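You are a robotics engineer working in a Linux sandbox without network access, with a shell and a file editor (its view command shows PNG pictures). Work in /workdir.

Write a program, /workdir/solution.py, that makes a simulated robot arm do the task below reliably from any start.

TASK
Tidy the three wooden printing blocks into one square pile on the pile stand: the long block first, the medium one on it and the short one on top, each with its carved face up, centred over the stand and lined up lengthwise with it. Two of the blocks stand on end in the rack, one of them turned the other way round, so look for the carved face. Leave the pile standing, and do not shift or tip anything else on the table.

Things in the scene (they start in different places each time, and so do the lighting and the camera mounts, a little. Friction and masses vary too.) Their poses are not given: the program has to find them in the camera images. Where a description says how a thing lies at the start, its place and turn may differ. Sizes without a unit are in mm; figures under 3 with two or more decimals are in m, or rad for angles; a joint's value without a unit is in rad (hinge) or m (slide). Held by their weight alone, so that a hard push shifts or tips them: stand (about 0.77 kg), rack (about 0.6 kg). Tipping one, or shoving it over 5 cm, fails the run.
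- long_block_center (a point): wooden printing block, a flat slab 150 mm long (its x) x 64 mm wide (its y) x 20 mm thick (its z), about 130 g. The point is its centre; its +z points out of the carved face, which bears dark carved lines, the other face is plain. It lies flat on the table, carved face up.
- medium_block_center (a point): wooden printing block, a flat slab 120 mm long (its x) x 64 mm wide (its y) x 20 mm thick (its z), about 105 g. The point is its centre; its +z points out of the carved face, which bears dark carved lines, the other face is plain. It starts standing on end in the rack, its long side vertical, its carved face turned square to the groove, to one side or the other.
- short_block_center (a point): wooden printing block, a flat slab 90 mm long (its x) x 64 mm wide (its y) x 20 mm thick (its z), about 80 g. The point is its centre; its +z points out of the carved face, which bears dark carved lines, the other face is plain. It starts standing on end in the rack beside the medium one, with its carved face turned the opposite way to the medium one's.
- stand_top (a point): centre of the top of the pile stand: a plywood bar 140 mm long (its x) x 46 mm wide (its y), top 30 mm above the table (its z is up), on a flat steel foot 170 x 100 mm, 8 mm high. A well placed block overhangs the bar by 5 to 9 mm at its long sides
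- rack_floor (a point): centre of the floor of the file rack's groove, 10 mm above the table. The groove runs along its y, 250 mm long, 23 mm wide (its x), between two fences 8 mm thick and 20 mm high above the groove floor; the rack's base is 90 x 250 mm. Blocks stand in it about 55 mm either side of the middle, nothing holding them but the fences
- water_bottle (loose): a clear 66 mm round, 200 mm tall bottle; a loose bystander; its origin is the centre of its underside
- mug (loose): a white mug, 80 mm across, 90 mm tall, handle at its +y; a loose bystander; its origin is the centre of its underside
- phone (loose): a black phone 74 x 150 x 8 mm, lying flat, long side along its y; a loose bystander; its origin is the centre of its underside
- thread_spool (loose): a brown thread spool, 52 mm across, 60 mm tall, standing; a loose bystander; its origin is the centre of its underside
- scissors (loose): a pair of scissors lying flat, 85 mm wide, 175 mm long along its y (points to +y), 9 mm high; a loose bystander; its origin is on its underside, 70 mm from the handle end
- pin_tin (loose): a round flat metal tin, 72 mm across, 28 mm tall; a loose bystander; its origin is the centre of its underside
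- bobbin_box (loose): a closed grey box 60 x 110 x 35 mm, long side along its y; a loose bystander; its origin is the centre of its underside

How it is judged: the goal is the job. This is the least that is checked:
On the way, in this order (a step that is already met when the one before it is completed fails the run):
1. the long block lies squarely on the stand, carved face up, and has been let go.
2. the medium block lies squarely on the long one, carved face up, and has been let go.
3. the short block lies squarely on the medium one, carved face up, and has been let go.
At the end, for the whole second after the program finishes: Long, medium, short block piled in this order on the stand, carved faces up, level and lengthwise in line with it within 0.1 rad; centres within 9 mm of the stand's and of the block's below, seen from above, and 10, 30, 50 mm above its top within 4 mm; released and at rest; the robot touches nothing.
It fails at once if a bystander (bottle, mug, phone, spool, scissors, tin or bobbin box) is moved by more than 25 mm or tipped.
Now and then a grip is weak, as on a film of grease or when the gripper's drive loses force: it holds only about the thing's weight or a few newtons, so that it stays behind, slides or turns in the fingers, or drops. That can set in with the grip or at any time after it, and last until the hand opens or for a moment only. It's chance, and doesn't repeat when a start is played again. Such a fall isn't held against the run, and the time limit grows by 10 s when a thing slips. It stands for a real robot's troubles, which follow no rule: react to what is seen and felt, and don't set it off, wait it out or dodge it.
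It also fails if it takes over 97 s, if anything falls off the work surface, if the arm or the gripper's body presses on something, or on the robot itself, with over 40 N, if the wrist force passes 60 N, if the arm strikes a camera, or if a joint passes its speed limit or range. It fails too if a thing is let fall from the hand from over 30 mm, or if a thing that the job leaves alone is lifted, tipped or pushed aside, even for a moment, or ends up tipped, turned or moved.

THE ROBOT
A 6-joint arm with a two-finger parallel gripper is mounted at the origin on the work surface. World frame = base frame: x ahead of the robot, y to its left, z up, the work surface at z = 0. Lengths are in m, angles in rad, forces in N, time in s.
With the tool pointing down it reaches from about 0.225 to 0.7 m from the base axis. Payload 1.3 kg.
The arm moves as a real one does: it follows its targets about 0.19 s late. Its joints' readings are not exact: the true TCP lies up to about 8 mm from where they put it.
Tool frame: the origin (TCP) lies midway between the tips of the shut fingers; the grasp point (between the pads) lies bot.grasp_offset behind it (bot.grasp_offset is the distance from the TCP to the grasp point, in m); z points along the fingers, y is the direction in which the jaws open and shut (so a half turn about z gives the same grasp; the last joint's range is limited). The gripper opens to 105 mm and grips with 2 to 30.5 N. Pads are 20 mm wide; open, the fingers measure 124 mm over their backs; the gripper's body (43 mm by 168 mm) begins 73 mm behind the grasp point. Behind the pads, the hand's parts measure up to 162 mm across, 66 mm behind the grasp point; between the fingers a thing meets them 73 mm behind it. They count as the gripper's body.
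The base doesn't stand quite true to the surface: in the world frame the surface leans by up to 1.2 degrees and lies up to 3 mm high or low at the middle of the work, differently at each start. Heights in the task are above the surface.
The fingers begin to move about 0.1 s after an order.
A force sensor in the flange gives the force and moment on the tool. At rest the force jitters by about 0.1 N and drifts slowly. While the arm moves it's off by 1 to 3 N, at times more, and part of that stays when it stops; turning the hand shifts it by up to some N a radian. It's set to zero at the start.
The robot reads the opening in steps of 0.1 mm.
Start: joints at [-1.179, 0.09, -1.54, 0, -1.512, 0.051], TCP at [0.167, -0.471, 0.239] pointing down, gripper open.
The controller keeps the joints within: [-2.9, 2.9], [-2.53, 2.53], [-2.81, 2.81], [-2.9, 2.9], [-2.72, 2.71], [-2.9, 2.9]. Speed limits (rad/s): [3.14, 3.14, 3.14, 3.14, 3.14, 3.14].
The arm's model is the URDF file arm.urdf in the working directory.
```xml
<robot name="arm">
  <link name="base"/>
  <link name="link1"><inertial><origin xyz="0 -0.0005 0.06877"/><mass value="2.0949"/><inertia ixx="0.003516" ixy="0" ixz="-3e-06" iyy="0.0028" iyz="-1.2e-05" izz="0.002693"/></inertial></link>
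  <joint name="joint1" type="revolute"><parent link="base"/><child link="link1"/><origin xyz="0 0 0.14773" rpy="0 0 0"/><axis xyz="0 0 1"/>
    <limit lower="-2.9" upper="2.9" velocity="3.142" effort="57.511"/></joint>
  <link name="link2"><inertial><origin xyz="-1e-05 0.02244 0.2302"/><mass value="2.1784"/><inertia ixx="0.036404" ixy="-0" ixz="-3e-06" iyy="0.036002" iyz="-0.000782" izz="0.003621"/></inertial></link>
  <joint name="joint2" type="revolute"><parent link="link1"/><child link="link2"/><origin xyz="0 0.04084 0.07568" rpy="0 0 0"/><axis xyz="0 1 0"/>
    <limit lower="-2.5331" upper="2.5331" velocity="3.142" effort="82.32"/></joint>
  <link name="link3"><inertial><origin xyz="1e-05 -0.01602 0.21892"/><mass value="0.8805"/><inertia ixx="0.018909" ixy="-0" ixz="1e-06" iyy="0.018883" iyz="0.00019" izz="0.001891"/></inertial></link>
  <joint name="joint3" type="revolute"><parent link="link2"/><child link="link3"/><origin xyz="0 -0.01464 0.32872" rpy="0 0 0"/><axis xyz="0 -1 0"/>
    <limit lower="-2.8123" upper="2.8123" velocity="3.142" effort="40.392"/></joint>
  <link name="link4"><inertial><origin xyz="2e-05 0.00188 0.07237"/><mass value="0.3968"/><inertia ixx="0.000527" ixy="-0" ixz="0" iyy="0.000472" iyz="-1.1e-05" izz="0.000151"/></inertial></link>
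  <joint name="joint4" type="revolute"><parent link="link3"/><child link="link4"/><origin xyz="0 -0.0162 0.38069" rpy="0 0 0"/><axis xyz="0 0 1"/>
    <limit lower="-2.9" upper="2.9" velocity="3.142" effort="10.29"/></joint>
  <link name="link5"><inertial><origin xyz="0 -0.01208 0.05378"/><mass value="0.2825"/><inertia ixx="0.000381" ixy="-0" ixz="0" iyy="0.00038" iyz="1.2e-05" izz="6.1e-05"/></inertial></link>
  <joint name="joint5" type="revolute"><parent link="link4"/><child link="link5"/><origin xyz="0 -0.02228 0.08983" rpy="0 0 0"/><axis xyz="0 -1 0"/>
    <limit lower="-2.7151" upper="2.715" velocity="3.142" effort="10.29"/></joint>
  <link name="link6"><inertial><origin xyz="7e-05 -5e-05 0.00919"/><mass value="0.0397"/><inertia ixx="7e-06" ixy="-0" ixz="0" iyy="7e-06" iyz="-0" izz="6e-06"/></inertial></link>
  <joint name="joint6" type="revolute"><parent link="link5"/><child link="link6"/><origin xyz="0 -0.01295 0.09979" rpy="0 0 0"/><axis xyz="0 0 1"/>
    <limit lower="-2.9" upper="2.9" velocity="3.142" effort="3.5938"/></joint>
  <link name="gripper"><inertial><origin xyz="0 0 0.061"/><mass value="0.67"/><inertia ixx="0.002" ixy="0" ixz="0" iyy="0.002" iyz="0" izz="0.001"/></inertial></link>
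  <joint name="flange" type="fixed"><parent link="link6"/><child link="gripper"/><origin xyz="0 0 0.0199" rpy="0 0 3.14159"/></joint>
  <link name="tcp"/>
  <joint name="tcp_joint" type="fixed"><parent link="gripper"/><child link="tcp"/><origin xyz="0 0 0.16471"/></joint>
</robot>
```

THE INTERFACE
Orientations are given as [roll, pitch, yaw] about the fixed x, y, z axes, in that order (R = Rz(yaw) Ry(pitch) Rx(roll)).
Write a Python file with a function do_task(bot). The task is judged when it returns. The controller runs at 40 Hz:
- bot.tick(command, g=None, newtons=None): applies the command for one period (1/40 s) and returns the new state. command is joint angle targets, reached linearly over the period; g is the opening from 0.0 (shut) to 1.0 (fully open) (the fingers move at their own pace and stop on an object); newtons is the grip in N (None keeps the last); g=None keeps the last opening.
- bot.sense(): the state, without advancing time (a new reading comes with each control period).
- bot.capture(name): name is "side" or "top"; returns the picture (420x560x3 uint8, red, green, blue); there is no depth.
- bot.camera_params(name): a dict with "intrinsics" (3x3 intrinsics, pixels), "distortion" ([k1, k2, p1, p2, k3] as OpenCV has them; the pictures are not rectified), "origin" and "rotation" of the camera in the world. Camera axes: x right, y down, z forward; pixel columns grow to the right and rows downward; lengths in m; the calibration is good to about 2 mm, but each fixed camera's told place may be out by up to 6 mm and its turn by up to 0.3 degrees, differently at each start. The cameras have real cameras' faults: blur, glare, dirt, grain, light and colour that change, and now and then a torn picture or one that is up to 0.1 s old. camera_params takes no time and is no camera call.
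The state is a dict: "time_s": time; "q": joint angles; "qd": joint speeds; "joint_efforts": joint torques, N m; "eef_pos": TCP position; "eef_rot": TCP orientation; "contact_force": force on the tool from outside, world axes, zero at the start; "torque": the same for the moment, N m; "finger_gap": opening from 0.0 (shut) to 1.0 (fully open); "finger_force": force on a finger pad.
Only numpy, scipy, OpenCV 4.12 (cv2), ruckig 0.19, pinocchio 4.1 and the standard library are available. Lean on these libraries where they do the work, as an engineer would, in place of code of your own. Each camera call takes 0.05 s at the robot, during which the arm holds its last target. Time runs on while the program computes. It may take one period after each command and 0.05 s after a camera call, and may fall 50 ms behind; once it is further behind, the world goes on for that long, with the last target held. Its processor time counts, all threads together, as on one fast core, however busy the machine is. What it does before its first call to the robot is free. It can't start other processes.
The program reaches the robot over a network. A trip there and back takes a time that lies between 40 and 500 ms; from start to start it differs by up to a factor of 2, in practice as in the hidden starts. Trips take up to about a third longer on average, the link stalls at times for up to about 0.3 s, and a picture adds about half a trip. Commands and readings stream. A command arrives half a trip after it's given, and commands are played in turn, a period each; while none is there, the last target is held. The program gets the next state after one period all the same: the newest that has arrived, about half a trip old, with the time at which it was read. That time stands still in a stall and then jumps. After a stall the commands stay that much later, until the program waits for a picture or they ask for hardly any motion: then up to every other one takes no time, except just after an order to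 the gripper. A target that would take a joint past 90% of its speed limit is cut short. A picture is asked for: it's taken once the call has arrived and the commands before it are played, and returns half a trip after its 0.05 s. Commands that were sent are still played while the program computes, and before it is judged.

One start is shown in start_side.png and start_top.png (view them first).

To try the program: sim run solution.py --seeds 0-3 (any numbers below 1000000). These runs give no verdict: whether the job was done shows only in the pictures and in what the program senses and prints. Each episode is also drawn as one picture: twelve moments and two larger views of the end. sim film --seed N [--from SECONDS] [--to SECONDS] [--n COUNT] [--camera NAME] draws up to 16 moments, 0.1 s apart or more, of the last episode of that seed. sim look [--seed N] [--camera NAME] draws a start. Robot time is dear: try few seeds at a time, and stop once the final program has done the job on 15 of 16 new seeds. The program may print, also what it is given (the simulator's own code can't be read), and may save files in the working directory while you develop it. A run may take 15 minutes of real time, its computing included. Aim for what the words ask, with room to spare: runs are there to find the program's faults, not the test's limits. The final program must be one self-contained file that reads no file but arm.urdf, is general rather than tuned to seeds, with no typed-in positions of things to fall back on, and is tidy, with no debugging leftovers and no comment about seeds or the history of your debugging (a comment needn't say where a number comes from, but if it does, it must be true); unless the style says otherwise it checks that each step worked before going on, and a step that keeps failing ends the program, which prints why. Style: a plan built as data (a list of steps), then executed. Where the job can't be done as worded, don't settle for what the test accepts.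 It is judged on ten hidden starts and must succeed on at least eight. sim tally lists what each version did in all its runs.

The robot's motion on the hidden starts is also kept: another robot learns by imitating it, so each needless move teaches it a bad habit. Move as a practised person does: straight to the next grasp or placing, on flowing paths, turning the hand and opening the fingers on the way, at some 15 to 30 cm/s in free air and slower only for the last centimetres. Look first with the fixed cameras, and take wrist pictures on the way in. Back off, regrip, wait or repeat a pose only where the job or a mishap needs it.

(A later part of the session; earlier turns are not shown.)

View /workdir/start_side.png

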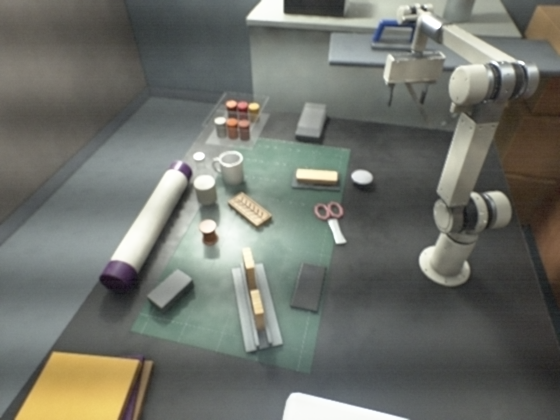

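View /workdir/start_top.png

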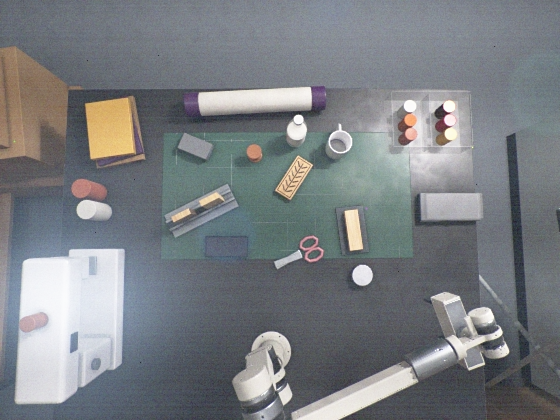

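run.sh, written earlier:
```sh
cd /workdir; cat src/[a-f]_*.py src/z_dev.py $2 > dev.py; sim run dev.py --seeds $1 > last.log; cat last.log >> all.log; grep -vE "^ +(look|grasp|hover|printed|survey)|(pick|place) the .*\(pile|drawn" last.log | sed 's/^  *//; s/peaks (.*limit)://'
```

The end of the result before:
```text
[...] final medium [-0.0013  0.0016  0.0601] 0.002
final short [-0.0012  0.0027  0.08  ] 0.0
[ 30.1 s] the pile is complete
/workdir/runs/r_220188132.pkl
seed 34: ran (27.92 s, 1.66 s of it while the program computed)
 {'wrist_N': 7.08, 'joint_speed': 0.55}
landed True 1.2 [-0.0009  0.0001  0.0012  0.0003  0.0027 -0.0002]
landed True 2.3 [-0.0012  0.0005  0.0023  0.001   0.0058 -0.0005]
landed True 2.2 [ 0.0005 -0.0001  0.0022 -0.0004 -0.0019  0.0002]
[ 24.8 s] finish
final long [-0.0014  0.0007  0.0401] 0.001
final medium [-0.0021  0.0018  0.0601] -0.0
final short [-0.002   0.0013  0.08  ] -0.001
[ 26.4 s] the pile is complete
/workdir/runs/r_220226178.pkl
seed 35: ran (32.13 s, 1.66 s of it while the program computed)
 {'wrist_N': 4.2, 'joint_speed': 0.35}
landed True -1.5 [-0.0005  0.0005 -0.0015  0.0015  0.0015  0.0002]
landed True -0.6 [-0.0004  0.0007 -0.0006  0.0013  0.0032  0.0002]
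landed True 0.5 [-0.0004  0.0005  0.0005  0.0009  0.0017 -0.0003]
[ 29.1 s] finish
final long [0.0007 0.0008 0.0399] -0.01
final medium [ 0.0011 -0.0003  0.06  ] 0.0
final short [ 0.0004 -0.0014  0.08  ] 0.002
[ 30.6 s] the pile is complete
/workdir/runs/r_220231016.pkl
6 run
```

```bash
cd /workdir; wc -l src/*; cat run.sh; cat src/a_model.py src/b_vision.py
```

```bash
cd /workdir; cat src/c_find.py src/d_search.py
```

```bash
cd /workdir; cat src/e_plan.py
```

```bash
cd /workdir; cat src/f_job.py; cat src/z_dev.py f1.py f2.py
```

```text
  238 src/a_model.py
  247 src/b_vision.py
  162 src/c_find.py
  228 src/d_search.py
  306 src/e_plan.py
  590 src/f_job.py
   22 src/z_dev.py
 1793 total
cd /workdir; cat src/[a-f]_*.py src/z_dev.py $2 > dev.py; sim run dev.py --seeds $1 > last.log; cat last.log >> all.log; grep -vE "^ +(look|grip|moved|put|displaced|there|face|grasp|hover|printed|survey)|(pick|place) the .*\(pile|drawn" last.log | sed 's/^  *//; s/peaks (.*limit)://'
"""Pile three printing blocks on the stand, carved faces up.

One Kalman filter holds the poses of the things together with the errors of the cameras, of the
joint readings and of the table's lean. It is fed with the edges of box models (the gripper's body
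among them) found in both cameras. The job is a list of steps, see make_plan().
"""
import copy
import itertools
import os
from collections import Counter, deque
from dataclasses import dataclass

import cv2
import numpy as np
import pinocchio as pin
import ruckig
from scipy.interpolate import BPoly
from scipy.ndimage import uniform_filter1d
from scipy.spatial.transform import Rotation

cv2.setNumThreads(1)

DT = 1 / 40
UP = np.array([0.0, 0.0, 1.0])
CAMERAS = ("top", "side")

# Things
LENGTH = {"long": 0.150, "medium": 0.120, "short": 0.090}
WIDTH, THICK = 0.064, 0.020
BORDER_INSET = 0.006   # the carving is framed by a dark line this far from the face's edge
STAND_TOP = 0.030
RACK_FLOOR, FENCE_TOP, RACK_SLOT = 0.010, 0.030, 0.055

# Hand, in the tool frame
MAX_GAP = 0.105
PAD_HALF_WIDTH, FINGER_THICK = 0.010, 0.0095
BODY_SIZE, BODY_BACK = (0.043, 0.168, 0.0745), 0.1278
HAND_PLAY = (0.0007, 0.0007, 0.0007, 0.002, 0.002, 0.003)   # error that joint offsets do not explain


class TaskError(Exception):
    """The job cannot go on."""


def pose(position=(0, 0, 0), rotation=None):
    return pin.SE3(np.eye(3) if rotation is None else np.array(rotation, float), np.array(position, float))


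def turn(axis, angle):
    return pin.exp3(angle * np.eye(3)["xyz".index(axis)])


def transform(T, points):
    return points @ T.rotation.T + T.translation


def align(rotation, axis, direction):
    """The nearest rotation that has this axis along the direction or against it."""
    column = rotation[:, axis].copy()
    direction = np.array(direction, float) * np.sign(column @ direction)
    return pin.Quaternion.FromTwoVectors(column, direction).matrix() @ rotation


def on_axis(axis, shift, spin):
    """Six values for a frame's axes, from pairs (on the given axis, on the two others)."""
    return [pair[int(k != axis)] for pair in (shift, spin) for k in range(3)]


def box(size, centre=(0, 0, 0)):
    """An axis-aligned box as (centre, half size)."""
    return np.array(centre, float), np.array(size, float) / 2


# ---------------------------------------------------------------------------------------------
# Kinematics

class Arm:
    """The URDF model, with spheres that cover the links."""

    def __init__(self):
        self.model = pin.buildModelFromUrdf("arm.urdf" if os.path.exists("arm.urdf") else
                                            os.path.join(os.path.dirname(__file__), "arm.urdf"))
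        self.data = self.model.createData()
        self.tcp = self.model.getFrameId("tcp")
        self.limit = self.model.upperPositionLimit
        self.link_spheres = {
            2: [(0, 0.02, z, 0.055) for z in np.linspace(0, 0.33, 8)],
            3: [(0, -0.016, z, 0.042) for z in np.linspace(0, 0.38, 12)],
            4: [(0, 0, 0.02, 0.040), (0, 0, 0.055, 0.030)],
            5: [(0, y, 0, 0.040) for y in (-0.02, 0.01, 0.04, 0.06)]
               + [(0, -0.013, z, 0.027) for z in (0.04, 0.06, 0.08, 0.10, 0.112)]}
        self.link_spheres = {j: np.array(s) for j, s in self.link_spheres.items()}

    def fk(self, q):
        pin.framesForwardKinematics(self.model, self.data, q)
        return self.data.oMf[self.tcp].copy()

    def jacobian(self, q, reference=pin.WORLD):
        return pin.computeFrameJacobian(self.model, self.data, q, self.tcp, reference)

    def ik(self, target, seed):
        """The joint angles next to seed that reach target, or None."""
        q = seed.copy()
        for _ in range(40):
            T = self.fk(q)
            error = np.concatenate([target.translation - T.translation, pin.log3(target.rotation @ T.rotation.T)])
            if np.abs(error).max() < 2e-5:
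                return q
            J = self.jacobian(q, pin.LOCAL_WORLD_ALIGNED)
            step = np.linalg.solve(J.T @ J + 1e-5 * np.eye(6), J.T @ error)
            q += step * min(1.0, 0.5 / np.abs(step).max())
        return None

    def spheres(self, q):
        """Rows of (x, y, z, radius) for the links, from the shoulder outwards."""
        pin.forwardKinematics(self.model, self.data, q)
        return np.vstack([np.column_stack([transform(self.data.oMi[j], s[:, :3]), s[:, 3]])
                          for j, s in self.link_spheres.items()])


RAIL = box((0.03, 0.162, 0.014), (0, 0, -0.0845))   # what the fingers slide on


def finger_boxes(gap):
    y = (gap + FINGER_THICK) / 2
    return [box((2 * PAD_HALF_WIDTH, FINGER_THICK, 0.085), (0, side * y, -0.0425)) for side in (-1, 1)]


# ---------------------------------------------------------------------------------------------
# The estimate of the scene

class Frame:
    """A rigid thing: its pose in its parent, its six places in the filter and its boxes."""

    def __init__(self, name, slots, parent, local, boxes):
        self.name, self.slots, self.parent, self.local, self.boxes = name, slots, parent, local, boxes
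        self.edges = edge_samples(boxes)
        self.plain_boxes = []          # these hide things and are obstacles, but are not looked for


def edge_samples(boxes, spacing=0.013):
    """Points on the edges of the boxes: position, direction, both faces' normals, edge number."""
    rows, axes = [], np.eye(3)
    for number, ((centre, half), k, a, b) in enumerate(itertools.product(boxes, range(3), (-1, 1), (-1, 1))):
        n1, n2 = a * axes[(k + 1) % 3], b * axes[(k + 2) % 3]
        count = int(2 * half[k] / spacing)
        for s in (np.arange(count) - (count - 1) / 2) * spacing * 0.95:
            rows.append(np.r_[centre + (n1 + n2) * half + s * axes[k], axes[k], n1, n2, number])
    return np.array(rows).reshape(-1, 13)


class Scene:
    """Error-state Kalman filter over the joint offsets and a tree of frames."""

    def __init__(self, arm):
        self.arm = arm
        self.frames = {}
        self.q = np.zeros(6)           # latest joint readings
        self.offset = np.zeros(6)      # true joint angles minus the readings
        self.cov = np.diag(np.array([0.005, 0.004, 0.004, 0.006, 0.006, 0.008]) ** 2)
        self.lost = set()              # blocks whose whereabouts are unknown
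        self.cylinders = []            # upright bystanders as (x, y, radius, height)
        self.add("table", None, pose((0.43, 0, 0)), (0, 0, 0.002, 0.01, 0.01, 0))
        self.add("hand", "arm", pose(), HAND_PLAY, [box(BODY_SIZE, (0, 0, -BODY_BACK))])

    def add(self, name, parent, local, sigma, boxes=()):
        n = len(self.cov)
        self.cov = np.pad(self.cov, (0, 6))
        self.frames[name] = Frame(name, np.arange(n, n + 6), parent, local, list(boxes))
        self.reset(name, local, sigma)
        return self.frames[name]

    def world(self, name):
        if name is None:
            return pose()
        if name == "arm":
            return self.arm.fk(self.q + self.offset)
        frame = self.frames[name]
        return self.world(frame.parent) * frame.local

    def relative(self, name, to):
        return self.world(to).actInv(self.world(name))

    def jacobian(self, name):
        """World twist of a frame per unit of each state."""
        J = np.zeros((6, len(self.cov)))
        while name in self.frames:
            J[:, self.frames[name].slots] = self.world(name).action
            name = self.frames[name].parent
        if name == "arm":
            J[:, :6] = self.arm.jacobian(self.q + self.offset)
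        return J

    def relative_jacobian(self, name, to):
        return self.world(name).actionInverse @ (self.jacobian(name) - self.jacobian(to))

    def reset(self, name, local, sigma):
        """Set a frame's pose; where sigma is not None, forget what was known of that axis."""
        frame = self.frames[name]
        frame.local = local
        for slot, s in zip(frame.slots, sigma):
            if s is not None:
                self.cov[slot, :] = self.cov[:, slot] = 0
                self.cov[slot, slot] = s * s

    def loosen(self, name, sigma):
        slots = self.frames[name].slots
        self.cov[slots, slots] += np.square(sigma)

    def reparent(self, name, parent):
        frame = self.frames[name]
        F = np.eye(len(self.cov))
        F[frame.slots] = self.relative_jacobian(name, parent)
        self.cov = F @ self.cov @ F.T
        frame.local, frame.parent = self.relative(name, parent), parent

    def shift(self, step):
        self.offset = self.offset + step[:6]
        for frame in self.frames.values():
            frame.local = frame.local * pin.exp6(step[frame.slots])

    def snapshot(self):
        return {name: copy.copy(frame) for name, frame in self.frames.items()}, self.cov.copy(), self.offset

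    def restore(self, snapshot):
        frames, cov, self.offset = snapshot
        self.frames, self.cov = {name: copy.copy(frame) for name, frame in frames.items()}, cov.copy()

    def solve(self, H, residual, weight):
        """State step and new covariance for measurements H x = residual."""
        HW = H.T * weight
        cov = np.linalg.solve(np.eye(len(self.cov)) + self.cov @ (HW @ H), self.cov)
        return cov @ (HW @ residual), (cov + cov.T) / 2

    def solids(self, skip=()):
        """All boxes as (owner, world pose of the centre, half size)."""
        return [(f.name, self.world(f.name) * pose(centre), half) for f in self.frames.values()
                if f.name not in skip and f.name not in self.lost for centre, half in f.boxes + f.plain_boxes]


# ---------------------------------------------------------------------------------------------
# Following edges

REACH = np.arange(-10, 10.01, 0.5)     # pixels across an edge at which the picture is sampled


class Camera:
    def __init__(self, name, params, scene):
        self.name, self.scene = name, scene
        self.K = np.array(params["intrinsics"], float)
        self.distortion = np.array(params["distortion"], float)
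        told = pose(params["origin"], Rotation.from_euler("xyz", params["rotation"]).as_matrix())
        scene.add(name, None, told, (0.003,) * 3 + (0.0025,) * 3)

    @property
    def origin(self):
        return self.scene.world(self.name).translation

    def project(self, points):
        p = transform(self.scene.world(self.name).inverse(), points)
        x, y = p[..., 0] / p[..., 2], p[..., 1] / p[..., 2]
        k1, k2, p1, p2, k3 = self.distortion
        r2 = x * x + y * y
        radial = 1 + r2 * (k1 + r2 * (k2 + r2 * k3))
        u = x * radial + 2 * p1 * x * y + p2 * (r2 + 2 * x * x)
        v = y * radial + 2 * p2 * x * y + p1 * (r2 + 2 * y * y)
        return np.stack([self.K[0, 0] * u + self.K[0, 2], self.K[1, 1] * v + self.K[1, 2]], -1)

    def colours(self, image, points):
        return sample(image, self.project(points))

    def sees(self, points, solids, spheres):
        """Which points no box of another thing, and no link of the arm, hides."""
        origin = self.origin
        rays = points - origin
        seen = np.ones(len(points), bool)
        for _, T, half in solids:
            start, along = T.actInv(origin), rays @ T.rotation + 1e-12
            size = half - 0.0004
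            a, b = (-size - start) / along, (size - start) / along
            enter, leave = np.minimum(a, b).max(1), np.maximum(a, b).min(1)
            seen &= (enter > leave) | (enter > 0.9995)
        length = np.linalg.norm(rays, axis=1)
        centres = spheres[:, :3] - origin
        depth = (rays / length[:, None]) @ centres.T
        hit = ((centres ** 2).sum(1) - depth ** 2 < (spheres[:, 3] + 0.003) ** 2) & (depth < length[:, None])
        return seen & ~hit.any(1)


def sample(image, pixels):
    grid = pixels.reshape(len(pixels), -1, 2).astype(np.float32)
    values = cv2.remap(image, grid, None, cv2.INTER_LINEAR, borderMode=cv2.BORDER_REPLICATE)
    return values.reshape(pixels.shape[:-1] + image.shape[2:])


def prepare(pictures):
    """One float picture from several of a still scene; the median drops torn ones."""
    stack = np.array(pictures, np.float32)
    if len(stack) == 3:
        return stack.sum(0) - stack.max(0) - stack.min(0)
    return stack.mean(0)


class Edges:
    """The model edges that one camera should see, and the picture's contrast across each."""

    def __init__(self, camera, image, names):
        scene = camera.scene
        parts, owners = [], []
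        for number, frame in enumerate(scene.frames.values()):
            if len(frame.edges) and frame.name not in scene.lost:
                T, e = scene.world(frame.name), frame.edges
                vectors = (e[:, 3:12].reshape(-1, 3) @ T.rotation.T).reshape(-1, 9)
                parts.append(np.column_stack([transform(T, e[:, :3]), vectors, e[:, 12] + 100 * number]))
                owners += [frame.name] * len(e)
        e, owners = np.vstack(parts), np.array(owners)
        view = camera.origin - e[:, :3]
        keep = ((e[:, 6:9] * view).sum(1) > 0) | ((e[:, 9:12] * view).sum(1) > 0)
        e, owners = e[keep], owners[keep]
        keep = camera.sees(e[:, :3], scene.solids(), scene.arm.spheres(scene.q + scene.offset))
        e, owners = e[keep], owners[keep]

        pixels = camera.project(e[:, :3])
        slope = np.stack([camera.project(e[:, :3] + 1e-3 * a) - pixels for a in np.eye(3)], -1) / 1e-3
        tangent = np.einsum("nij,nj->ni", slope, e[:, 3:6])
        scale = np.linalg.norm(tangent, axis=1)
        tangent /= scale[:, None]
        normal = tangent[:, ::-1] * (1, -1)

        # Edges that lie next to each other in the picture blur into one in between.
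        across = pixels @ normal.T - (pixels * normal).sum(1)
        along = pixels @ tangent.T - (pixels * tangent).sum(1)
        near = ((np.abs(across) < 2.2) & (np.abs(along) < 3.5) & (np.abs(tangent @ tangent.T) > 0.9)
                & (e[:, 12] != e[:, 12:]))
        beside = (across * near).sum(0) / np.maximum(near.sum(0), 1)

        inside = ((pixels > 4) & (pixels < np.array(image.shape[1::-1]) - 5)).all(1)
        keep = np.isin(owners, names) & inside & (scale > 110)
        self.owners, self.points, self.normal = owners[keep], e[keep, :3], normal[keep]
        self.slope = slope[keep]
        self.pixels = pixels[keep] + 0.35 * beside[keep, None] * self.normal
        self.sigma = np.hypot(0.4, 0.7 * beside[keep]) * np.where(near.any(0)[keep], 1.4, 1.0)
        if not keep.any():
            self.contrast = np.zeros((0, len(REACH)))
            return
        grid = (self.pixels[:, None, None] + REACH[:, None, None] * self.normal[:, None, None]
                + np.linspace(-1.5, 1.5, 4)[:, None] * tangent[keep, None, None])
        profile = sample(image, grid).mean(2)
        self.contrast = np.linalg.norm(np.gradient(profile, 0.5, axis=1), axis=2)

    def rows(self, camera):
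        """Change of each edge's place across itself per unit of each state."""
        g = np.einsum("ni,nij->nj", self.normal, self.slope)
        wrench = np.hstack([g, np.cross(self.points, g)])
        H = -wrench @ camera.scene.jacobian(camera.name)
        for name in set(self.owners):
            H[self.owners == name] += wrench[self.owners == name] @ camera.scene.jacobian(name)
        return H

    def evidence(self):
        """How much each place across each edge looks like an edge, from 0 to 1."""
        return self.contrast / (self.contrast + 0.5 * self.contrast.max(1, keepdims=True) + 6)

    def best_shift(self, camera, name):
        """Per sample, the shift that the best-fitting plausible displacement of a thing gives."""
        mine, scene = self.owners == name, camera.scene
        point, slope = self.points[mine].mean(0), self.slope[mine].mean(0)
        J = slope @ np.hstack([np.eye(3), -pin.skew(point)]) @ (scene.jacobian(name) - scene.jacobian(camera.name))
        spread = J @ scene.cov @ J.T + 0.5 * np.eye(2)
        shifts = np.mgrid[-7:7.1:0.5, -7:7.1:0.5].reshape(2, -1).T
        across = shifts @ self.normal[mine].T
        index = np.rint((across - REACH[0]) * 2).astype(int)
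        score = self.evidence()[mine][np.arange(mine.sum()), index].sum(1)
        score -= 0.25 * ((shifts @ np.linalg.inv(spread)) * shifts).sum(1)
        return across[score.argmax()]

    def match(self, expected):
        """Offset of the picture's edge nearest to where it is expected, and its weight."""
        c, rows = self.contrast, np.arange(len(self.contrast))
        peak = np.zeros(c.shape, bool)
        peak[:, 1:-1] = (c[:, 1:-1] >= c[:, :-2]) & (c[:, 1:-1] > c[:, 2:])
        score = peak * np.sqrt(c) * np.exp(-0.5 * ((REACH - expected[:, None]) / 1.0) ** 2)
        k = np.clip(score.argmax(1), 1, len(REACH) - 2)
        left, top, right = c[rows, k - 1], c[rows, k], c[rows, k + 1]
        offset = REACH[k] + 0.25 * np.clip((right - left) / (2 * top - left - right + 1e-6), -1, 1)
        found = peak[rows, k] & (np.abs(offset - expected) < 2.2)
        return offset, found * top ** 2 / (top ** 2 + 8.0 ** 2) / self.sigma ** 2


def track(scene, cameras, images, names, rounds=3):
    """Update the scene from the edges of the named things; returns each one's share of good edges."""
    moved = np.zeros(len(scene.cov))
    for round_number in range(rounds):
        H, offsets, weights, owners = [], [], [], []
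        for camera in cameras:
            edges = Edges(camera, images[camera.name], names)
            expected = np.zeros(len(edges.owners))
            if round_number == 0:
                for name in set(edges.owners):
                    expected[edges.owners == name] = edges.best_shift(camera, name)
            offset, weight = edges.match(expected)
            H.append(edges.rows(camera))
            offsets.append(offset)
            weights.append(weight)
            owners.append(edges.owners)
        H, offsets, weights, owners = (np.concatenate(x) for x in (H, offsets, weights, owners))
        target, robust = offsets + H @ moved, 1.0
        for _ in range(4):
            # Samples on one edge share their errors, so each counts only in part.
            step, cov = scene.solve(H, target, 0.25 * weights * robust)
            misfit = target - H @ step
            robust = 1 / (1 + (misfit / 0.6) ** 2)
        scene.shift(step - moved)
        moved = step
    scene.cov = cov
    good = (np.abs(misfit) < 0.8) & (weights > 0.3)
    return {name: good[owners == name].mean() if (owners == name).sum() > 3 else 0.0 for name in names}


# ---------------------------------------------------------------------------------------------
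# Finding things

CELL = 0.003


def woodness(colours):
    return colours[..., 0] - 0.75 * colours[..., 2] - 0.1 * colours[..., 1]


def greenness(colours):
    return colours[..., 1] - 0.7 * colours[..., 0] - 0.3 * colours[..., 2]


def warmth(image):
    image = cv2.GaussianBlur(image, (0, 0), 0.7)
    return (2 * image[..., 0] - image[..., 1] - image[..., 2]) / (image.sum(2) + 150)


def corners(T, half):
    return transform(T, np.array(list(itertools.product((-1, 1), repeat=3))) * half)


def paint(mask, camera, solids, spheres=(), margin=0.002):
    """Draw the outlines of boxes and spheres, filled and a little enlarged."""
    for _, T, half in solids:
        hull = cv2.convexHull(np.rint(camera.project(corners(T, half + margin))).astype(np.int32))
        cv2.fillConvexPoly(mask, hull, 1)
    for *centre, radius in spheres:
        size = camera.K[0, 0] * radius / np.linalg.norm(centre - camera.origin)
        cv2.circle(mask, np.rint(camera.project(np.array(centre))).astype(int).tolist(), int(size + 2), 1, -1)
    return mask


def find_rectangles(camera, feature, height, length, width, count=4):
    """The best places in reach for a level rectangle that is high in feature: (score, table pose)."""
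    table, n = camera.scene.world("table"), 400
    middle = (n - 1) / 2
    axis = (np.arange(n) - middle) * CELL
    x, y = np.meshgrid(axis, axis)
    points = transform(table, np.dstack([x, y, np.full_like(x, height)]))
    plan = camera.colours(feature, points)
    radius = np.hypot(points[..., 0], points[..., 1])
    reachable = ((radius > 0.22) & (radius < 0.70) & (points[..., 0] > 0.1)).astype(np.float32)
    a, b, rim = length / CELL / 2, width / CELL / 2, 3
    found = []
    for degrees in range(0, 180, 5):
        M = cv2.getRotationMatrix2D((middle, middle), degrees, 1)
        turned = cv2.warpAffine(plan, M, (n, n), borderMode=cv2.BORDER_REPLICATE)
        sides = []
        for strip, axis_number, half in ((cv2.blur(turned, (rim, int(2 * b - 2) | 1)), 1, a),
                                         (cv2.blur(turned, (int(2 * a - 2) | 1, rim)), 0, b)):
            inner, outer = round(half - 2), round(half + 2)
            sides += [np.roll(strip, s * inner, axis_number) - np.roll(strip, s * outer, axis_number)
                      for s in (-1, 1)]
        score = (np.minimum.reduce(sides) + 0.05 * sum(sides)) * cv2.warpAffine(reachable, M, (n, n))
        for _ in range(2):
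            _, best, _, at = cv2.minMaxLoc(score)
            cv2.circle(score, at, 20, 0, -1)
            place = (cv2.invertAffineTransform(M) @ (*at, 1) - middle) * CELL
            found.append((best, pose((*place, 0), turn("z", np.radians(degrees)))))
    distinct = []
    for score, T in sorted(found, key=lambda f: -f[0]):
        if all(np.linalg.norm(T.translation - other.translation) > 0.05 for _, other in distinct):
            distinct.append((score, T))
    return distinct[:count]
```

```text


def ring(radius, z, count=8):
    angles = np.arange(count) * 2 * np.pi / count
    return [(radius * np.cos(a), radius * np.sin(a), z) for a in angles]


def flanks(radius, *heights):
    return [(side * radius, 0, z) for z in heights for side in (-1, 1)]


# Round bystanders: radius, height, points that show their colour and points just beside them.
# The points are given as (across the view, towards the camera, up).
BYSTANDERS = {
    "bottle": (0.033, 0.200, flanks(0.024, 0.05, 0.09) + ring(0.009, 0.195, 4), flanks(0.043, 0.07) + flanks(0.028, 0.195)),
    "mug": (0.060, 0.090, ring(0.037, 0.089, 14), flanks(0.051, 0.089, 0.04) + [(0, -0.052, 0.089)]),
    "spool": (0.026, 0.060, ring(0.018, 0.06, 4), flanks(0.036, 0.06)),
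    "tin": (0.036, 0.028, ring(0.027, 0.028), ring(0.047, 0.028))}


def find_bystanders(scene, cameras, images):
    """Enter the round bystanders as obstacles; the others are too low to be in the way."""
    x, y = np.mgrid[-0.2:0.43:0.007, -0.45:0.45:0.007].reshape(2, -1)
    ground = transform(scene.world("table"), np.column_stack([x, y, 0 * x]))
    taken = [(scene.world(name).translation[:2], 0.06) for name in ("stand", *LENGTH)]
    scores = dict.fromkeys(BYSTANDERS, -2.0 * (np.linalg.norm(ground, axis=1) > 0.84))   # prefer what the arm could hit
    for camera in cameras:
        image = cv2.GaussianBlur(images[camera.name], (0, 0), 0.6)
        towards = (camera.origin - ground) * (1, 1, 0)
        towards /= np.linalg.norm(towards, axis=1, keepdims=True)
        for name, (_, height, own, beside) in BYSTANDERS.items():
            top = camera.project(ground + height * UP)
            axes = [camera.project(ground + height * UP + 0.03 * a) - top for a in (np.cross(UP, towards), towards)]
            axes = np.array([axes[0] / 0.03, axes[1] / 0.03, (top - camera.project(ground)) / height], np.float32)
            pixels = top + np.tensordot(np.array(own + beside, np.float32) - (0, 0, height), axes, 1)
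            feature = image[..., 0] - image[..., 1] if name == "spool" else image[..., 0] + image[..., 2]
            thickened = cv2.dilate(feature, np.ones((3, 3), np.uint8)) if name == "mug" else feature
            contrast = sample(thickened, pixels[:len(own)]) - sample(feature, pixels[len(own):]).mean(0)
            scores[name] = scores[name] + np.log(np.maximum(contrast, 0) + 5).mean(0)
    for name, (radius, height, _, _) in BYSTANDERS.items():
        for centre, r in taken:
            scores[name][np.linalg.norm(ground[:, :2] - centre, axis=1) < r + 0.02] = 0
        centre = ground[scores[name].argmax(), :2]
        DBG.append((name[0], round(float(scores[name].max()),1)))
        taken.append((centre, radius))
        scene.cylinders.append((*centre, radius, height))


def block_boxes(name):
    return [box((LENGTH[name], WIDTH, THICK))]


def in_rack(name, slot):
    """A block standing in the groove, its x up and its z along the rack's x."""
    return pose((0, slot, RACK_FLOOR + LENGTH[name] / 2), np.column_stack([UP, (0, -1, 0), (1, 0, 0)]))


def stand_blocks(scene, cameras, images):
    """Enter the two blocks in the rack, in the order that fits the edges and the wood's colour better."""
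    standing = (0.0003, 0.005, 0.001, 0.015, 0.004, 0.002)
    for name in ("medium", "short"):
        scene.add(name, "rack", pose(), standing, block_boxes(name))
    before, trials = scene.snapshot(), []
    for order in (-1, 1):
        scene.restore(before)
        scene.frames["medium"].local = in_rack("medium", order * RACK_SLOT)
        scene.frames["short"].local = in_rack("short", -order * RACK_SLOT)
        fit = track(scene, cameras, images, ["rack", "medium", "short"])
        solids = scene.solids(skip=("hand", "stand", "rack", "long"))
        masks = [paint(np.zeros(images[c.name].shape[:2], np.uint8), c, solids, margin=0) > 0 for c in cameras]
        trials.append((fit, masks, scene.snapshot()))

    # Where only one of the two orders has wood, the pictures side with one of them.
    lead = 0.0
    for camera, first, second in zip(cameras, trials[0][1], trials[1][1]):
        warm, both = warmth(images[camera.name]), first & second
        around = cv2.dilate((first | second).astype(np.uint8), np.ones((9, 9), np.uint8)) > (first | second)
        low, high = np.median(warm[around]), np.median(warm[both])
        vote = np.clip(2 * (warm - low) / max(high - low, 0.02) - 1, -1, 1)
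        lead += vote[first].sum() - vote[second].sum()
        DBG.append((camera.name, round(vote[first].sum() - vote[second].sum())))
    edge_lead = sum(trials[0][0].values()) - sum(trials[1][0].values())
    DBG.append(("edge", round(100*edge_lead)))
    fit, _, snapshot = trials[0 if lead + 100 * edge_lead > 0 else 1]
    scene.restore(snapshot)
    return fit


def survey(scene, cameras, images):
    """Find everything in the first pictures and enter it in the scene."""
    top, image = cameras[0], images["top"]
    lying = (0.004, 0.004, 0.0002, 0.002, 0.002, 0.06)
    wood = woodness(image) + 0.25 * image[..., 0]
    bars = find_rectangles(top, wood, STAND_TOP, 0.140, 0.046)
    slabs = find_rectangles(top, cv2.dilate(wood, np.ones((2, 2))), THICK, LENGTH["long"], WIDTH)
    pairs = [(a + b, bar, slab) for a, bar in bars for b, slab in slabs
             if np.linalg.norm(bar.translation - slab.translation) > 0.07]
    _, bar, slab = max(pairs, key=lambda p: p[0])
    scene.add("stand", "table", bar, lying,
              [box((0.140, 0.046, 0.022), (0, 0, 0.019)), box((0.170, 0.100, 0.008), (0, 0, 0.004))])
    scene.add("long", "table", slab * pose((0, 0, THICK / 2)), lying, block_boxes("long"))

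    base = find_rectangles(top, -greenness(image), RACK_FLOOR, 0.250, 0.090, count=6)
    base = [(s, T * pose(rotation=turn("z", np.pi / 2))) for s, T in base]

    def wood_in_slots(T):
        points = np.mgrid[-0.005:0.006:0.005, -0.02:0.021:0.01, 0.095:0.096].reshape(3, -1).T
        at = [np.mean(top.colours(woodness(image), transform(scene.world("table") * T, points + (x, y, 0))))
              for y in (-RACK_SLOT, RACK_SLOT) for x in (0, -0.035, 0.035)]
        return min(at[0] - max(at[1:3]), at[3] - max(at[4:]))

    _, base = max(base, key=lambda c: c[0] + wood_in_slots(c[1]))
    rack = scene.add("rack", "table", base, lying, [box((0.090, 0.250, RACK_FLOOR), (0, 0, RACK_FLOOR / 2))])
    rack.plain_boxes = [box((0.008, 0.250, 0.020), (side * 0.0155, 0, 0.020)) for side in (-1, 1)]
    fit = track(scene, cameras, images, ["hand", "stand", "rack", "long"], rounds=4)
    fit.update(stand_blocks(scene, cameras, images))
    if carving_evidence(scene, cameras, images) > 0:
        turn_over(scene, "short")
    else:
        turn_over(scene, "medium")
    return fit


def turn_over(scene, name):
    """Take the other face of a block to be the carved one."""
    frame = scene.frames[name]
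    frame.local = frame.local * pose(rotation=turn("x", np.pi))
    sign = np.ones(len(scene.cov))
    sign[frame.slots] = (1, -1, -1, 1, -1, -1)
    scene.cov *= np.outer(sign, sign)


def carving_evidence(scene, cameras, images):
    """Positive if the medium block's +z is carved and the short one's is plain, negative if the reverse.

    Both cameras see the standing blocks' faces nearly edge-on, where the carving shows as a darker,
    speckled strip. The two blocks face opposite ways, so their strips are compared with each other.
    """
    solids, spheres = scene.solids(), scene.arm.spheres(scene.q + scene.offset)
    total = 0.0
    for camera in cameras:
        grey = images[camera.name][..., :2].mean(2)
        strips = []
        for name in ("medium", "short"):
            T, half = scene.world(name), LENGTH[name] / 2
            side = np.sign(T.actInv(camera.origin)[2])
            x, y = np.meshgrid(np.linspace(-half + 0.035, half - 0.02, 7), np.linspace(-0.024, 0.024, 17), indexing="ij")
            points = transform(T, np.dstack([x, y, np.full_like(x, side * THICK / 2)]))
            seen = camera.sees(points.reshape(-1, 3), solids, spheres).reshape(x.shape)
            values = camera.colours(grey, points)
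            ripple = values - cv2.GaussianBlur(values, (9, 1), 2, borderType=cv2.BORDER_REFLECT)
            corners = camera.project(points[[0, 0, -1, -1], [0, -1, -1, 0]]).astype(np.float32)
            area = cv2.contourArea(corners) * seen.mean()
            if seen.sum() > 20:
                strips.append((side, area, np.log(values[seen].mean()), np.log(ripple[seen].std() / values[seen].mean() + 0.01)))
        if len(strips) == 2 and strips[0][0] == strips[1][0]:
            (side, area_m, light_m, rough_m), (_, area_s, light_s, rough_s) = strips
            DBG.append((camera.name, side, area_m, area_s, light_s - light_m, rough_m - rough_s))
            weight = np.sqrt(min(area_m, area_s)) * (1.0 if camera.name == "top" else 0.5)
            total += side * weight * (2 * (light_s - light_m) + rough_m - rough_s)
    return total
DBG=[]


# ---------------------------------------------------------------------------------------------
# Finding a block that has slipped or fallen

VOTE_WEIGHT = 0.12     # a wood-coloured pixel against a sample on an edge
BORDER_WEIGHT = 2.0    # a pixel of the carved border against a wood-coloured one
MERIT_MARGIN = 5.5     # a new pose must fit this much better than the believed one


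def moved_poses(T, steps):
    """Positions and rotations that result from small steps in a pose's own axes."""
    return transform(T, steps[:, :3]), T.rotation @ Rotation.from_rotvec(steps[:, 3:]).as_matrix()


class WoodFinder:
    """Fits a block's outline to the wood-coloured pixels of both cameras."""

    def __init__(self, scene, cameras, images):
        self.scene, self.cameras, self.levels, self.lookalikes = scene, cameras, {}, {}
        self.random = np.random.default_rng(0)
        solids = scene.solids()
        for camera in cameras:
            image = images[camera.name]
            blank = np.zeros(image.shape[:2], np.uint8)
            blocks = paint(blank.copy(), camera, [s for s in solids if s[0] in LENGTH])
            rack = paint(blank.copy(), camera, [s for s in solids if s[0] == "rack"])
            w, kernel = warmth(image), np.ones((3, 3), np.uint8)
            grey = np.median(w[(cv2.erode(rack, kernel) > 0) & (blocks == 0)])
            self.levels[camera.name] = grey, max(np.median(w[cv2.erode(blocks, kernel) > 0]) - grey, 0.06)
            others = (self.wood(camera, image) > 0.4) & (cv2.dilate(blocks, kernel) == 0)
            self.lookalikes[camera.name] = cv2.dilate(others.astype(np.uint8), kernel, iterations=2)

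    def wood(self, camera, image):
        grey, span = self.levels[camera.name]
        wood = np.clip((warmth(image) - grey) / (0.8 * span), 0, 1)
        # Blur spreads the colour of bright wood about a pixel into darker surroundings.
        wood = cv2.erode(wood.astype(np.float32), cv2.getStructuringElement(cv2.MORPH_CROSS, (3, 3)))
        return np.maximum(wood, 0.8 * (image[..., 0] > 248)).astype(np.float32)

    def votes(self, images, name):
        """Maps of where the block may be.

        Per camera: 1 on wood, -1 elsewhere, 0 where the picture cannot tell. Last, the thin dark
        lines that the top camera sees.
        """
        scene, maps = self.scene, []
        spheres = scene.arm.spheres(scene.q + scene.offset)
        bar = next(s for s in scene.solids() if s[0] == "stand")
        other_wood = scene.solids(skip=(name, "hand", "rack", "stand")) + [bar]
        body, *fingers = [s for s in scene.solids() if s[0] == "hand"]
        hand = [body, ("hand", scene.world("hand") * pose(RAIL[0]), RAIL[1])]
        for camera in self.cameras:
            vote = 2 * self.wood(camera, images[camera.name]) - 1
            blank = np.zeros(vote.shape, np.uint8)
            hidden = paint(blank.copy(), camera, hand, spheres) > 0
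            # The fingers are dark, so wood seen at their place counts.
            at_fingers = paint(blank, camera, fingers) > 0
            vote[at_fingers & (vote < 0)] = 0
            vote[hidden | (paint(self.lookalikes[camera.name].copy(), camera, other_wood) > 0)] = 0
            maps.append(cv2.GaussianBlur(vote, (0, 0), 1.0))
            if camera.name == "top":
                grey = images["top"].mean(2)
                filled = cv2.morphologyEx(grey, cv2.MORPH_CLOSE, np.ones((3, 3), np.uint8))
                lines = np.clip(4 * (filled - grey) / (filled + 20), 0, 1) * self.wood(camera, images["top"])
                lines[hidden | at_fingers] = 0
        return maps + [cv2.GaussianBlur(lines, (0, 0), 0.5)]

    def border(self, maps, name, positions, rotations):
        """Per pose, the evidence for the carved line that runs round the face, in pixels."""
        camera, half = self.cameras[0], np.array([LENGTH[name], WIDTH]) / 2
        view = np.einsum("ni,ni->n", camera.origin - positions, rotations[:, :, 2])
        centres = positions + rotations[:, :, 2] * (np.sign(view) * THICK / 2)[:, None]
        total = 0.0
        for inset, sign in ((BORDER_INSET, 1), (BORDER_INSET + 0.005, -1)):
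            x, y = half - inset
            points = np.array([(u * x, side * y, 0) for side in (-1, 1) for u in np.linspace(-0.9, 0.9, 12)]
                              + [(side * x, v * y, 0) for side in (-1, 1) for v in np.linspace(-0.85, 0.85, 10)])
            total = total + sign * camera.colours(maps[-1], centres[:, None] + points @ rotations.transpose(0, 2, 1)).sum(1)
        return 2 * total * np.abs(view) / np.linalg.norm(camera.origin - positions, axis=1)

    def total(self, maps, name, positions, rotations):
        return (self.score(maps, name, positions, rotations)[0].sum(1)
                + BORDER_WEIGHT * self.border(maps, name, positions, rotations))

    def score(self, maps, name, positions, rotations):
        """Per pose and camera: the sum of the votes inside the outline, and the outline's area."""
        half = block_boxes(name)[0][1]
        counts, result = (12, 6, 2), np.zeros((2, len(positions), len(self.cameras)))
        for c, (camera, vote) in enumerate(zip(self.cameras, maps)):
            view = np.einsum("ni,nij->nj", camera.origin - positions, rotations)
            scale = camera.K[0, 0] ** 2 / np.linalg.norm(view, axis=1) ** 3
            for k in range(3):
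                lines = [[0.0] if i == k else (np.arange(n) + 0.5) * 2 / n - 1 for i, n in enumerate(counts)]
                face = np.array(list(itertools.product(*lines))) * half
                centres = positions + rotations[:, :, k] * (half[k] * np.sign(view[:, k:k + 1]))
                values = camera.colours(vote, centres[:, None] + face @ rotations.transpose(0, 2, 1))
                area = 4 * half.prod() / half[k] * np.abs(view[:, k]) * scale
                result[:, :, c] += area * values.mean(1), area
        return result

    def scatter(self, T, spread, count):
        """Random poses around one, most of them near it."""
        return moved_poses(T, self.random.normal(size=(count, 6)) * spread * np.linspace(0, 1.3, count)[:, None])

    def climb(self, maps, name, starts, spread, rounds=10, cost=None):
        """Random search from some poses; spread is the step in the block's own axes."""
        positions, rotations = starts
        for size in np.geomspace(1, 0.1, rounds + 1):
            total = self.total(maps, name, positions, rotations)
            if cost:
                total -= cost(positions, rotations)
            best = np.argsort(-total)[:12]
            winner = total[best[0]], pose(positions[best[0]], rotations[best[0]])
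            parents = np.tile(best, 10)
            step = self.random.normal(size=(len(parents), 6)) * spread * size
            step[:len(best)] = 0
            positions = positions[parents] + np.einsum("nij,nj->ni", rotations[parents], step[:, :3])
            rotations = rotations[parents] @ Rotation.from_rotvec(step[:, 3:]).as_matrix()
        return winner

    def shares(self, maps, name, T):
        """Per camera, the mean vote inside the outline."""
        votes, area = self.score(maps, name, T.translation[None], T.rotation[None])[:, 0]
        return votes / area

    def displaced(self, images, name, spread):
        """The block's pose if it has clearly moved from where it is thought to be, else None.

        spread says how it can move. The outline's colour catches large moves, the edges moderate ones.
        """
        frame, spread = self.scene.frames[name], np.array(spread)
        maps, believed, local = self.votes(images, name), self.scene.world(name), frame.local
        _, rough = self.climb(maps, name, self.scatter(believed, 3.5 * spread, 400), spread, rounds=5)
        found = []
        for start, steps in ((believed, 0 * spread), (believed, spread), (rough, 0.5 * spread)):
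            frame.local = local * believed.actInv(start)
            T = self.snap(images, maps, name, steps) if steps.any() else start
            frame.local = local * believed.actInv(T)
            distance = pin.log6(believed.actInv(T)).vector[spread > 0] / spread[spread > 0]
            found.append((self.merit(images, maps, name) - 0.15 * distance @ distance, T))
        frame.local = local
        merit, T = max(found, key=lambda f: f[0])
        trace("displaced", name, np.round([f[0] for f in found], 3), pin.log6(believed.actInv(T)).vector.round(3))
        return T if merit > found[0][0] + MERIT_MARGIN else None

    def edge_scorer(self, images, name):
        """A function that sums the evidence for a block's edges after small moves in its own axes."""
        rows, evidence = [], []
        for camera in self.cameras:
            edges = Edges(camera, images[camera.name], [name])
            rows.append(edges.rows(camera)[:, self.scene.frames[name].slots])
            evidence.append(edges.evidence() - 0.3)
        rows, evidence = np.vstack(rows), np.vstack(evidence)

        def score(steps):
            index = np.rint((steps @ rows.T - REACH[0]) * 2).astype(int)
            return evidence[np.arange(len(rows)), np.clip(index, 0, len(REACH) - 1)].sum(1)
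        return score

    def snap(self, images, maps, name, spread):
        """The pose near the block's present one that fits edges and colours best."""
        score, T = self.edge_scorer(images, name), self.scene.world(name)
        steps = self.random.normal(size=(2500, 6)) * spread * 1.5
        for size in (0.3, 0.12):
            best = steps[np.argsort(-score(steps))[:60]]
            steps = np.vstack([best, np.tile(best, (12, 1)) + self.random.normal(size=(720, 6)) * spread * size])
        steps = steps[np.argsort(-score(steps))[:360:3]]
        positions, rotations = moved_poses(T, steps)
        best = np.argmax(score(steps) + VOTE_WEIGHT * self.total(maps, name, positions, rotations))
        return pose(positions[best], rotations[best])

    def merit(self, images, maps, name):
        """How well a block's present pose, give or take a hair, fits edges and colours."""
        hairs = self.random.normal(size=(40, 6)) * np.repeat((0.0007, 0.008), 3)
        votes = self.total(maps, name, *moved_poses(self.scene.world(name), hairs))
        return (self.edge_scorer(images, name)(hairs) + VOTE_WEIGHT * votes).max()

    def anywhere(self, images, name, guesses):
        """Search the table for a loose block; guesses are (support, pose, spread) of likely places.

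        Returns what it rests level on (None if it leans), its pose and the mean votes for it.
        """
        scene, maps = self.scene, self.votes(images, name)
        table, half = scene.world("table"), block_boxes(name)[0][1]
        x, y = np.mgrid[-0.3:0.4:0.005, -0.55:0.55:0.005]
        plan = self.cameras[0].colours(maps[0], transform(table, np.dstack([x, y, 0 * x + 0.03])))
        at = np.unravel_index(cv2.GaussianBlur(np.maximum(plan, 0), (0, 0), 3).argmax(), plan.shape)

        def sunk(positions, rotations):
            lowest = transform(table.inverse(), positions)[:, 2] - np.abs(table.rotation[:, 2] @ rotations) @ half
            return 1e4 * np.maximum(-lowest, 0)

        found = []
        for support, T, spread in guesses:
            score, T = self.climb(maps, name, self.scatter(T, 3 * np.array(spread), 800), spread, rounds=6)
            found.append((1.06 * score, support, T))
        for up, upright in ((2, np.eye(3)), (0, turn("y", -np.pi / 2)), (1, turn("x", np.pi / 2))):
            T = table * pose((x[at], y[at], half[up]), upright)
            starts = moved_poses(T, self.random.normal(size=(250, 6)) * on_axis(up, (0, 0.02), (2, 0)))
            score, T = self.climb(maps, name, starts, on_axis(up, (0, 0.012), (0.2, 0)), rounds=7)
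            found.append((score, "table", T))
            positions, rotations = moved_poses(T, self.random.normal(size=(250, 6)) * np.repeat((0.008, 0.35), 3))
            starts = positions + np.linspace(0, 0.07, 250)[:, None] * UP, rotations
            score, T = self.climb(maps, name, starts, np.repeat((0.007, 0.15), 3), rounds=12, cost=sunk)
            found.append((0.95 * score, None, T))
        trace("anywhere", [(round(f[0]), f[1]) for f in found])
        _, support, T = max(found, key=lambda f: f[0])
        return support, T, self.shares(maps, name, T)


def face_pattern(camera, image, name):
    """Of the block's broad face that a camera sees: its side (+1 for +z), its ripple, its area in pixels."""
    scene, half = camera.scene, LENGTH[name] / 2
    T = scene.world(name)
    x, y = np.mgrid[-half + 0.012:half - 0.012:0.002, -0.02:0.0201:0.002]
    side = int(np.sign(T.actInv(camera.origin)[2]))
    points = transform(T, np.dstack([x, y, 0 * x + side * THICK / 2]))
    seen = camera.sees(points.reshape(-1, 3), scene.solids(), scene.arm.spheres(scene.q + scene.offset))
    seen = cv2.erode(seen.reshape(x.shape).astype(np.uint8), np.ones((5, 5), np.uint8)) > 0
    if not seen.any():
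        return side, 0.0, 0.0
    area = cv2.contourArea(camera.project(points[[0, 0, -1, -1], [0, -1, -1, 0]]).astype(np.float32)) * seen.mean()
    values = camera.colours(image.mean(2), points)
    if values[seen].mean() > 245:
        return side, 0.0, 0.0
    ripple = values - cv2.GaussianBlur(values, (0, 0), 3, borderType=cv2.BORDER_REFLECT)
    return side, np.percentile(np.abs(ripple[seen]), 70) / values[seen].mean(), area
```

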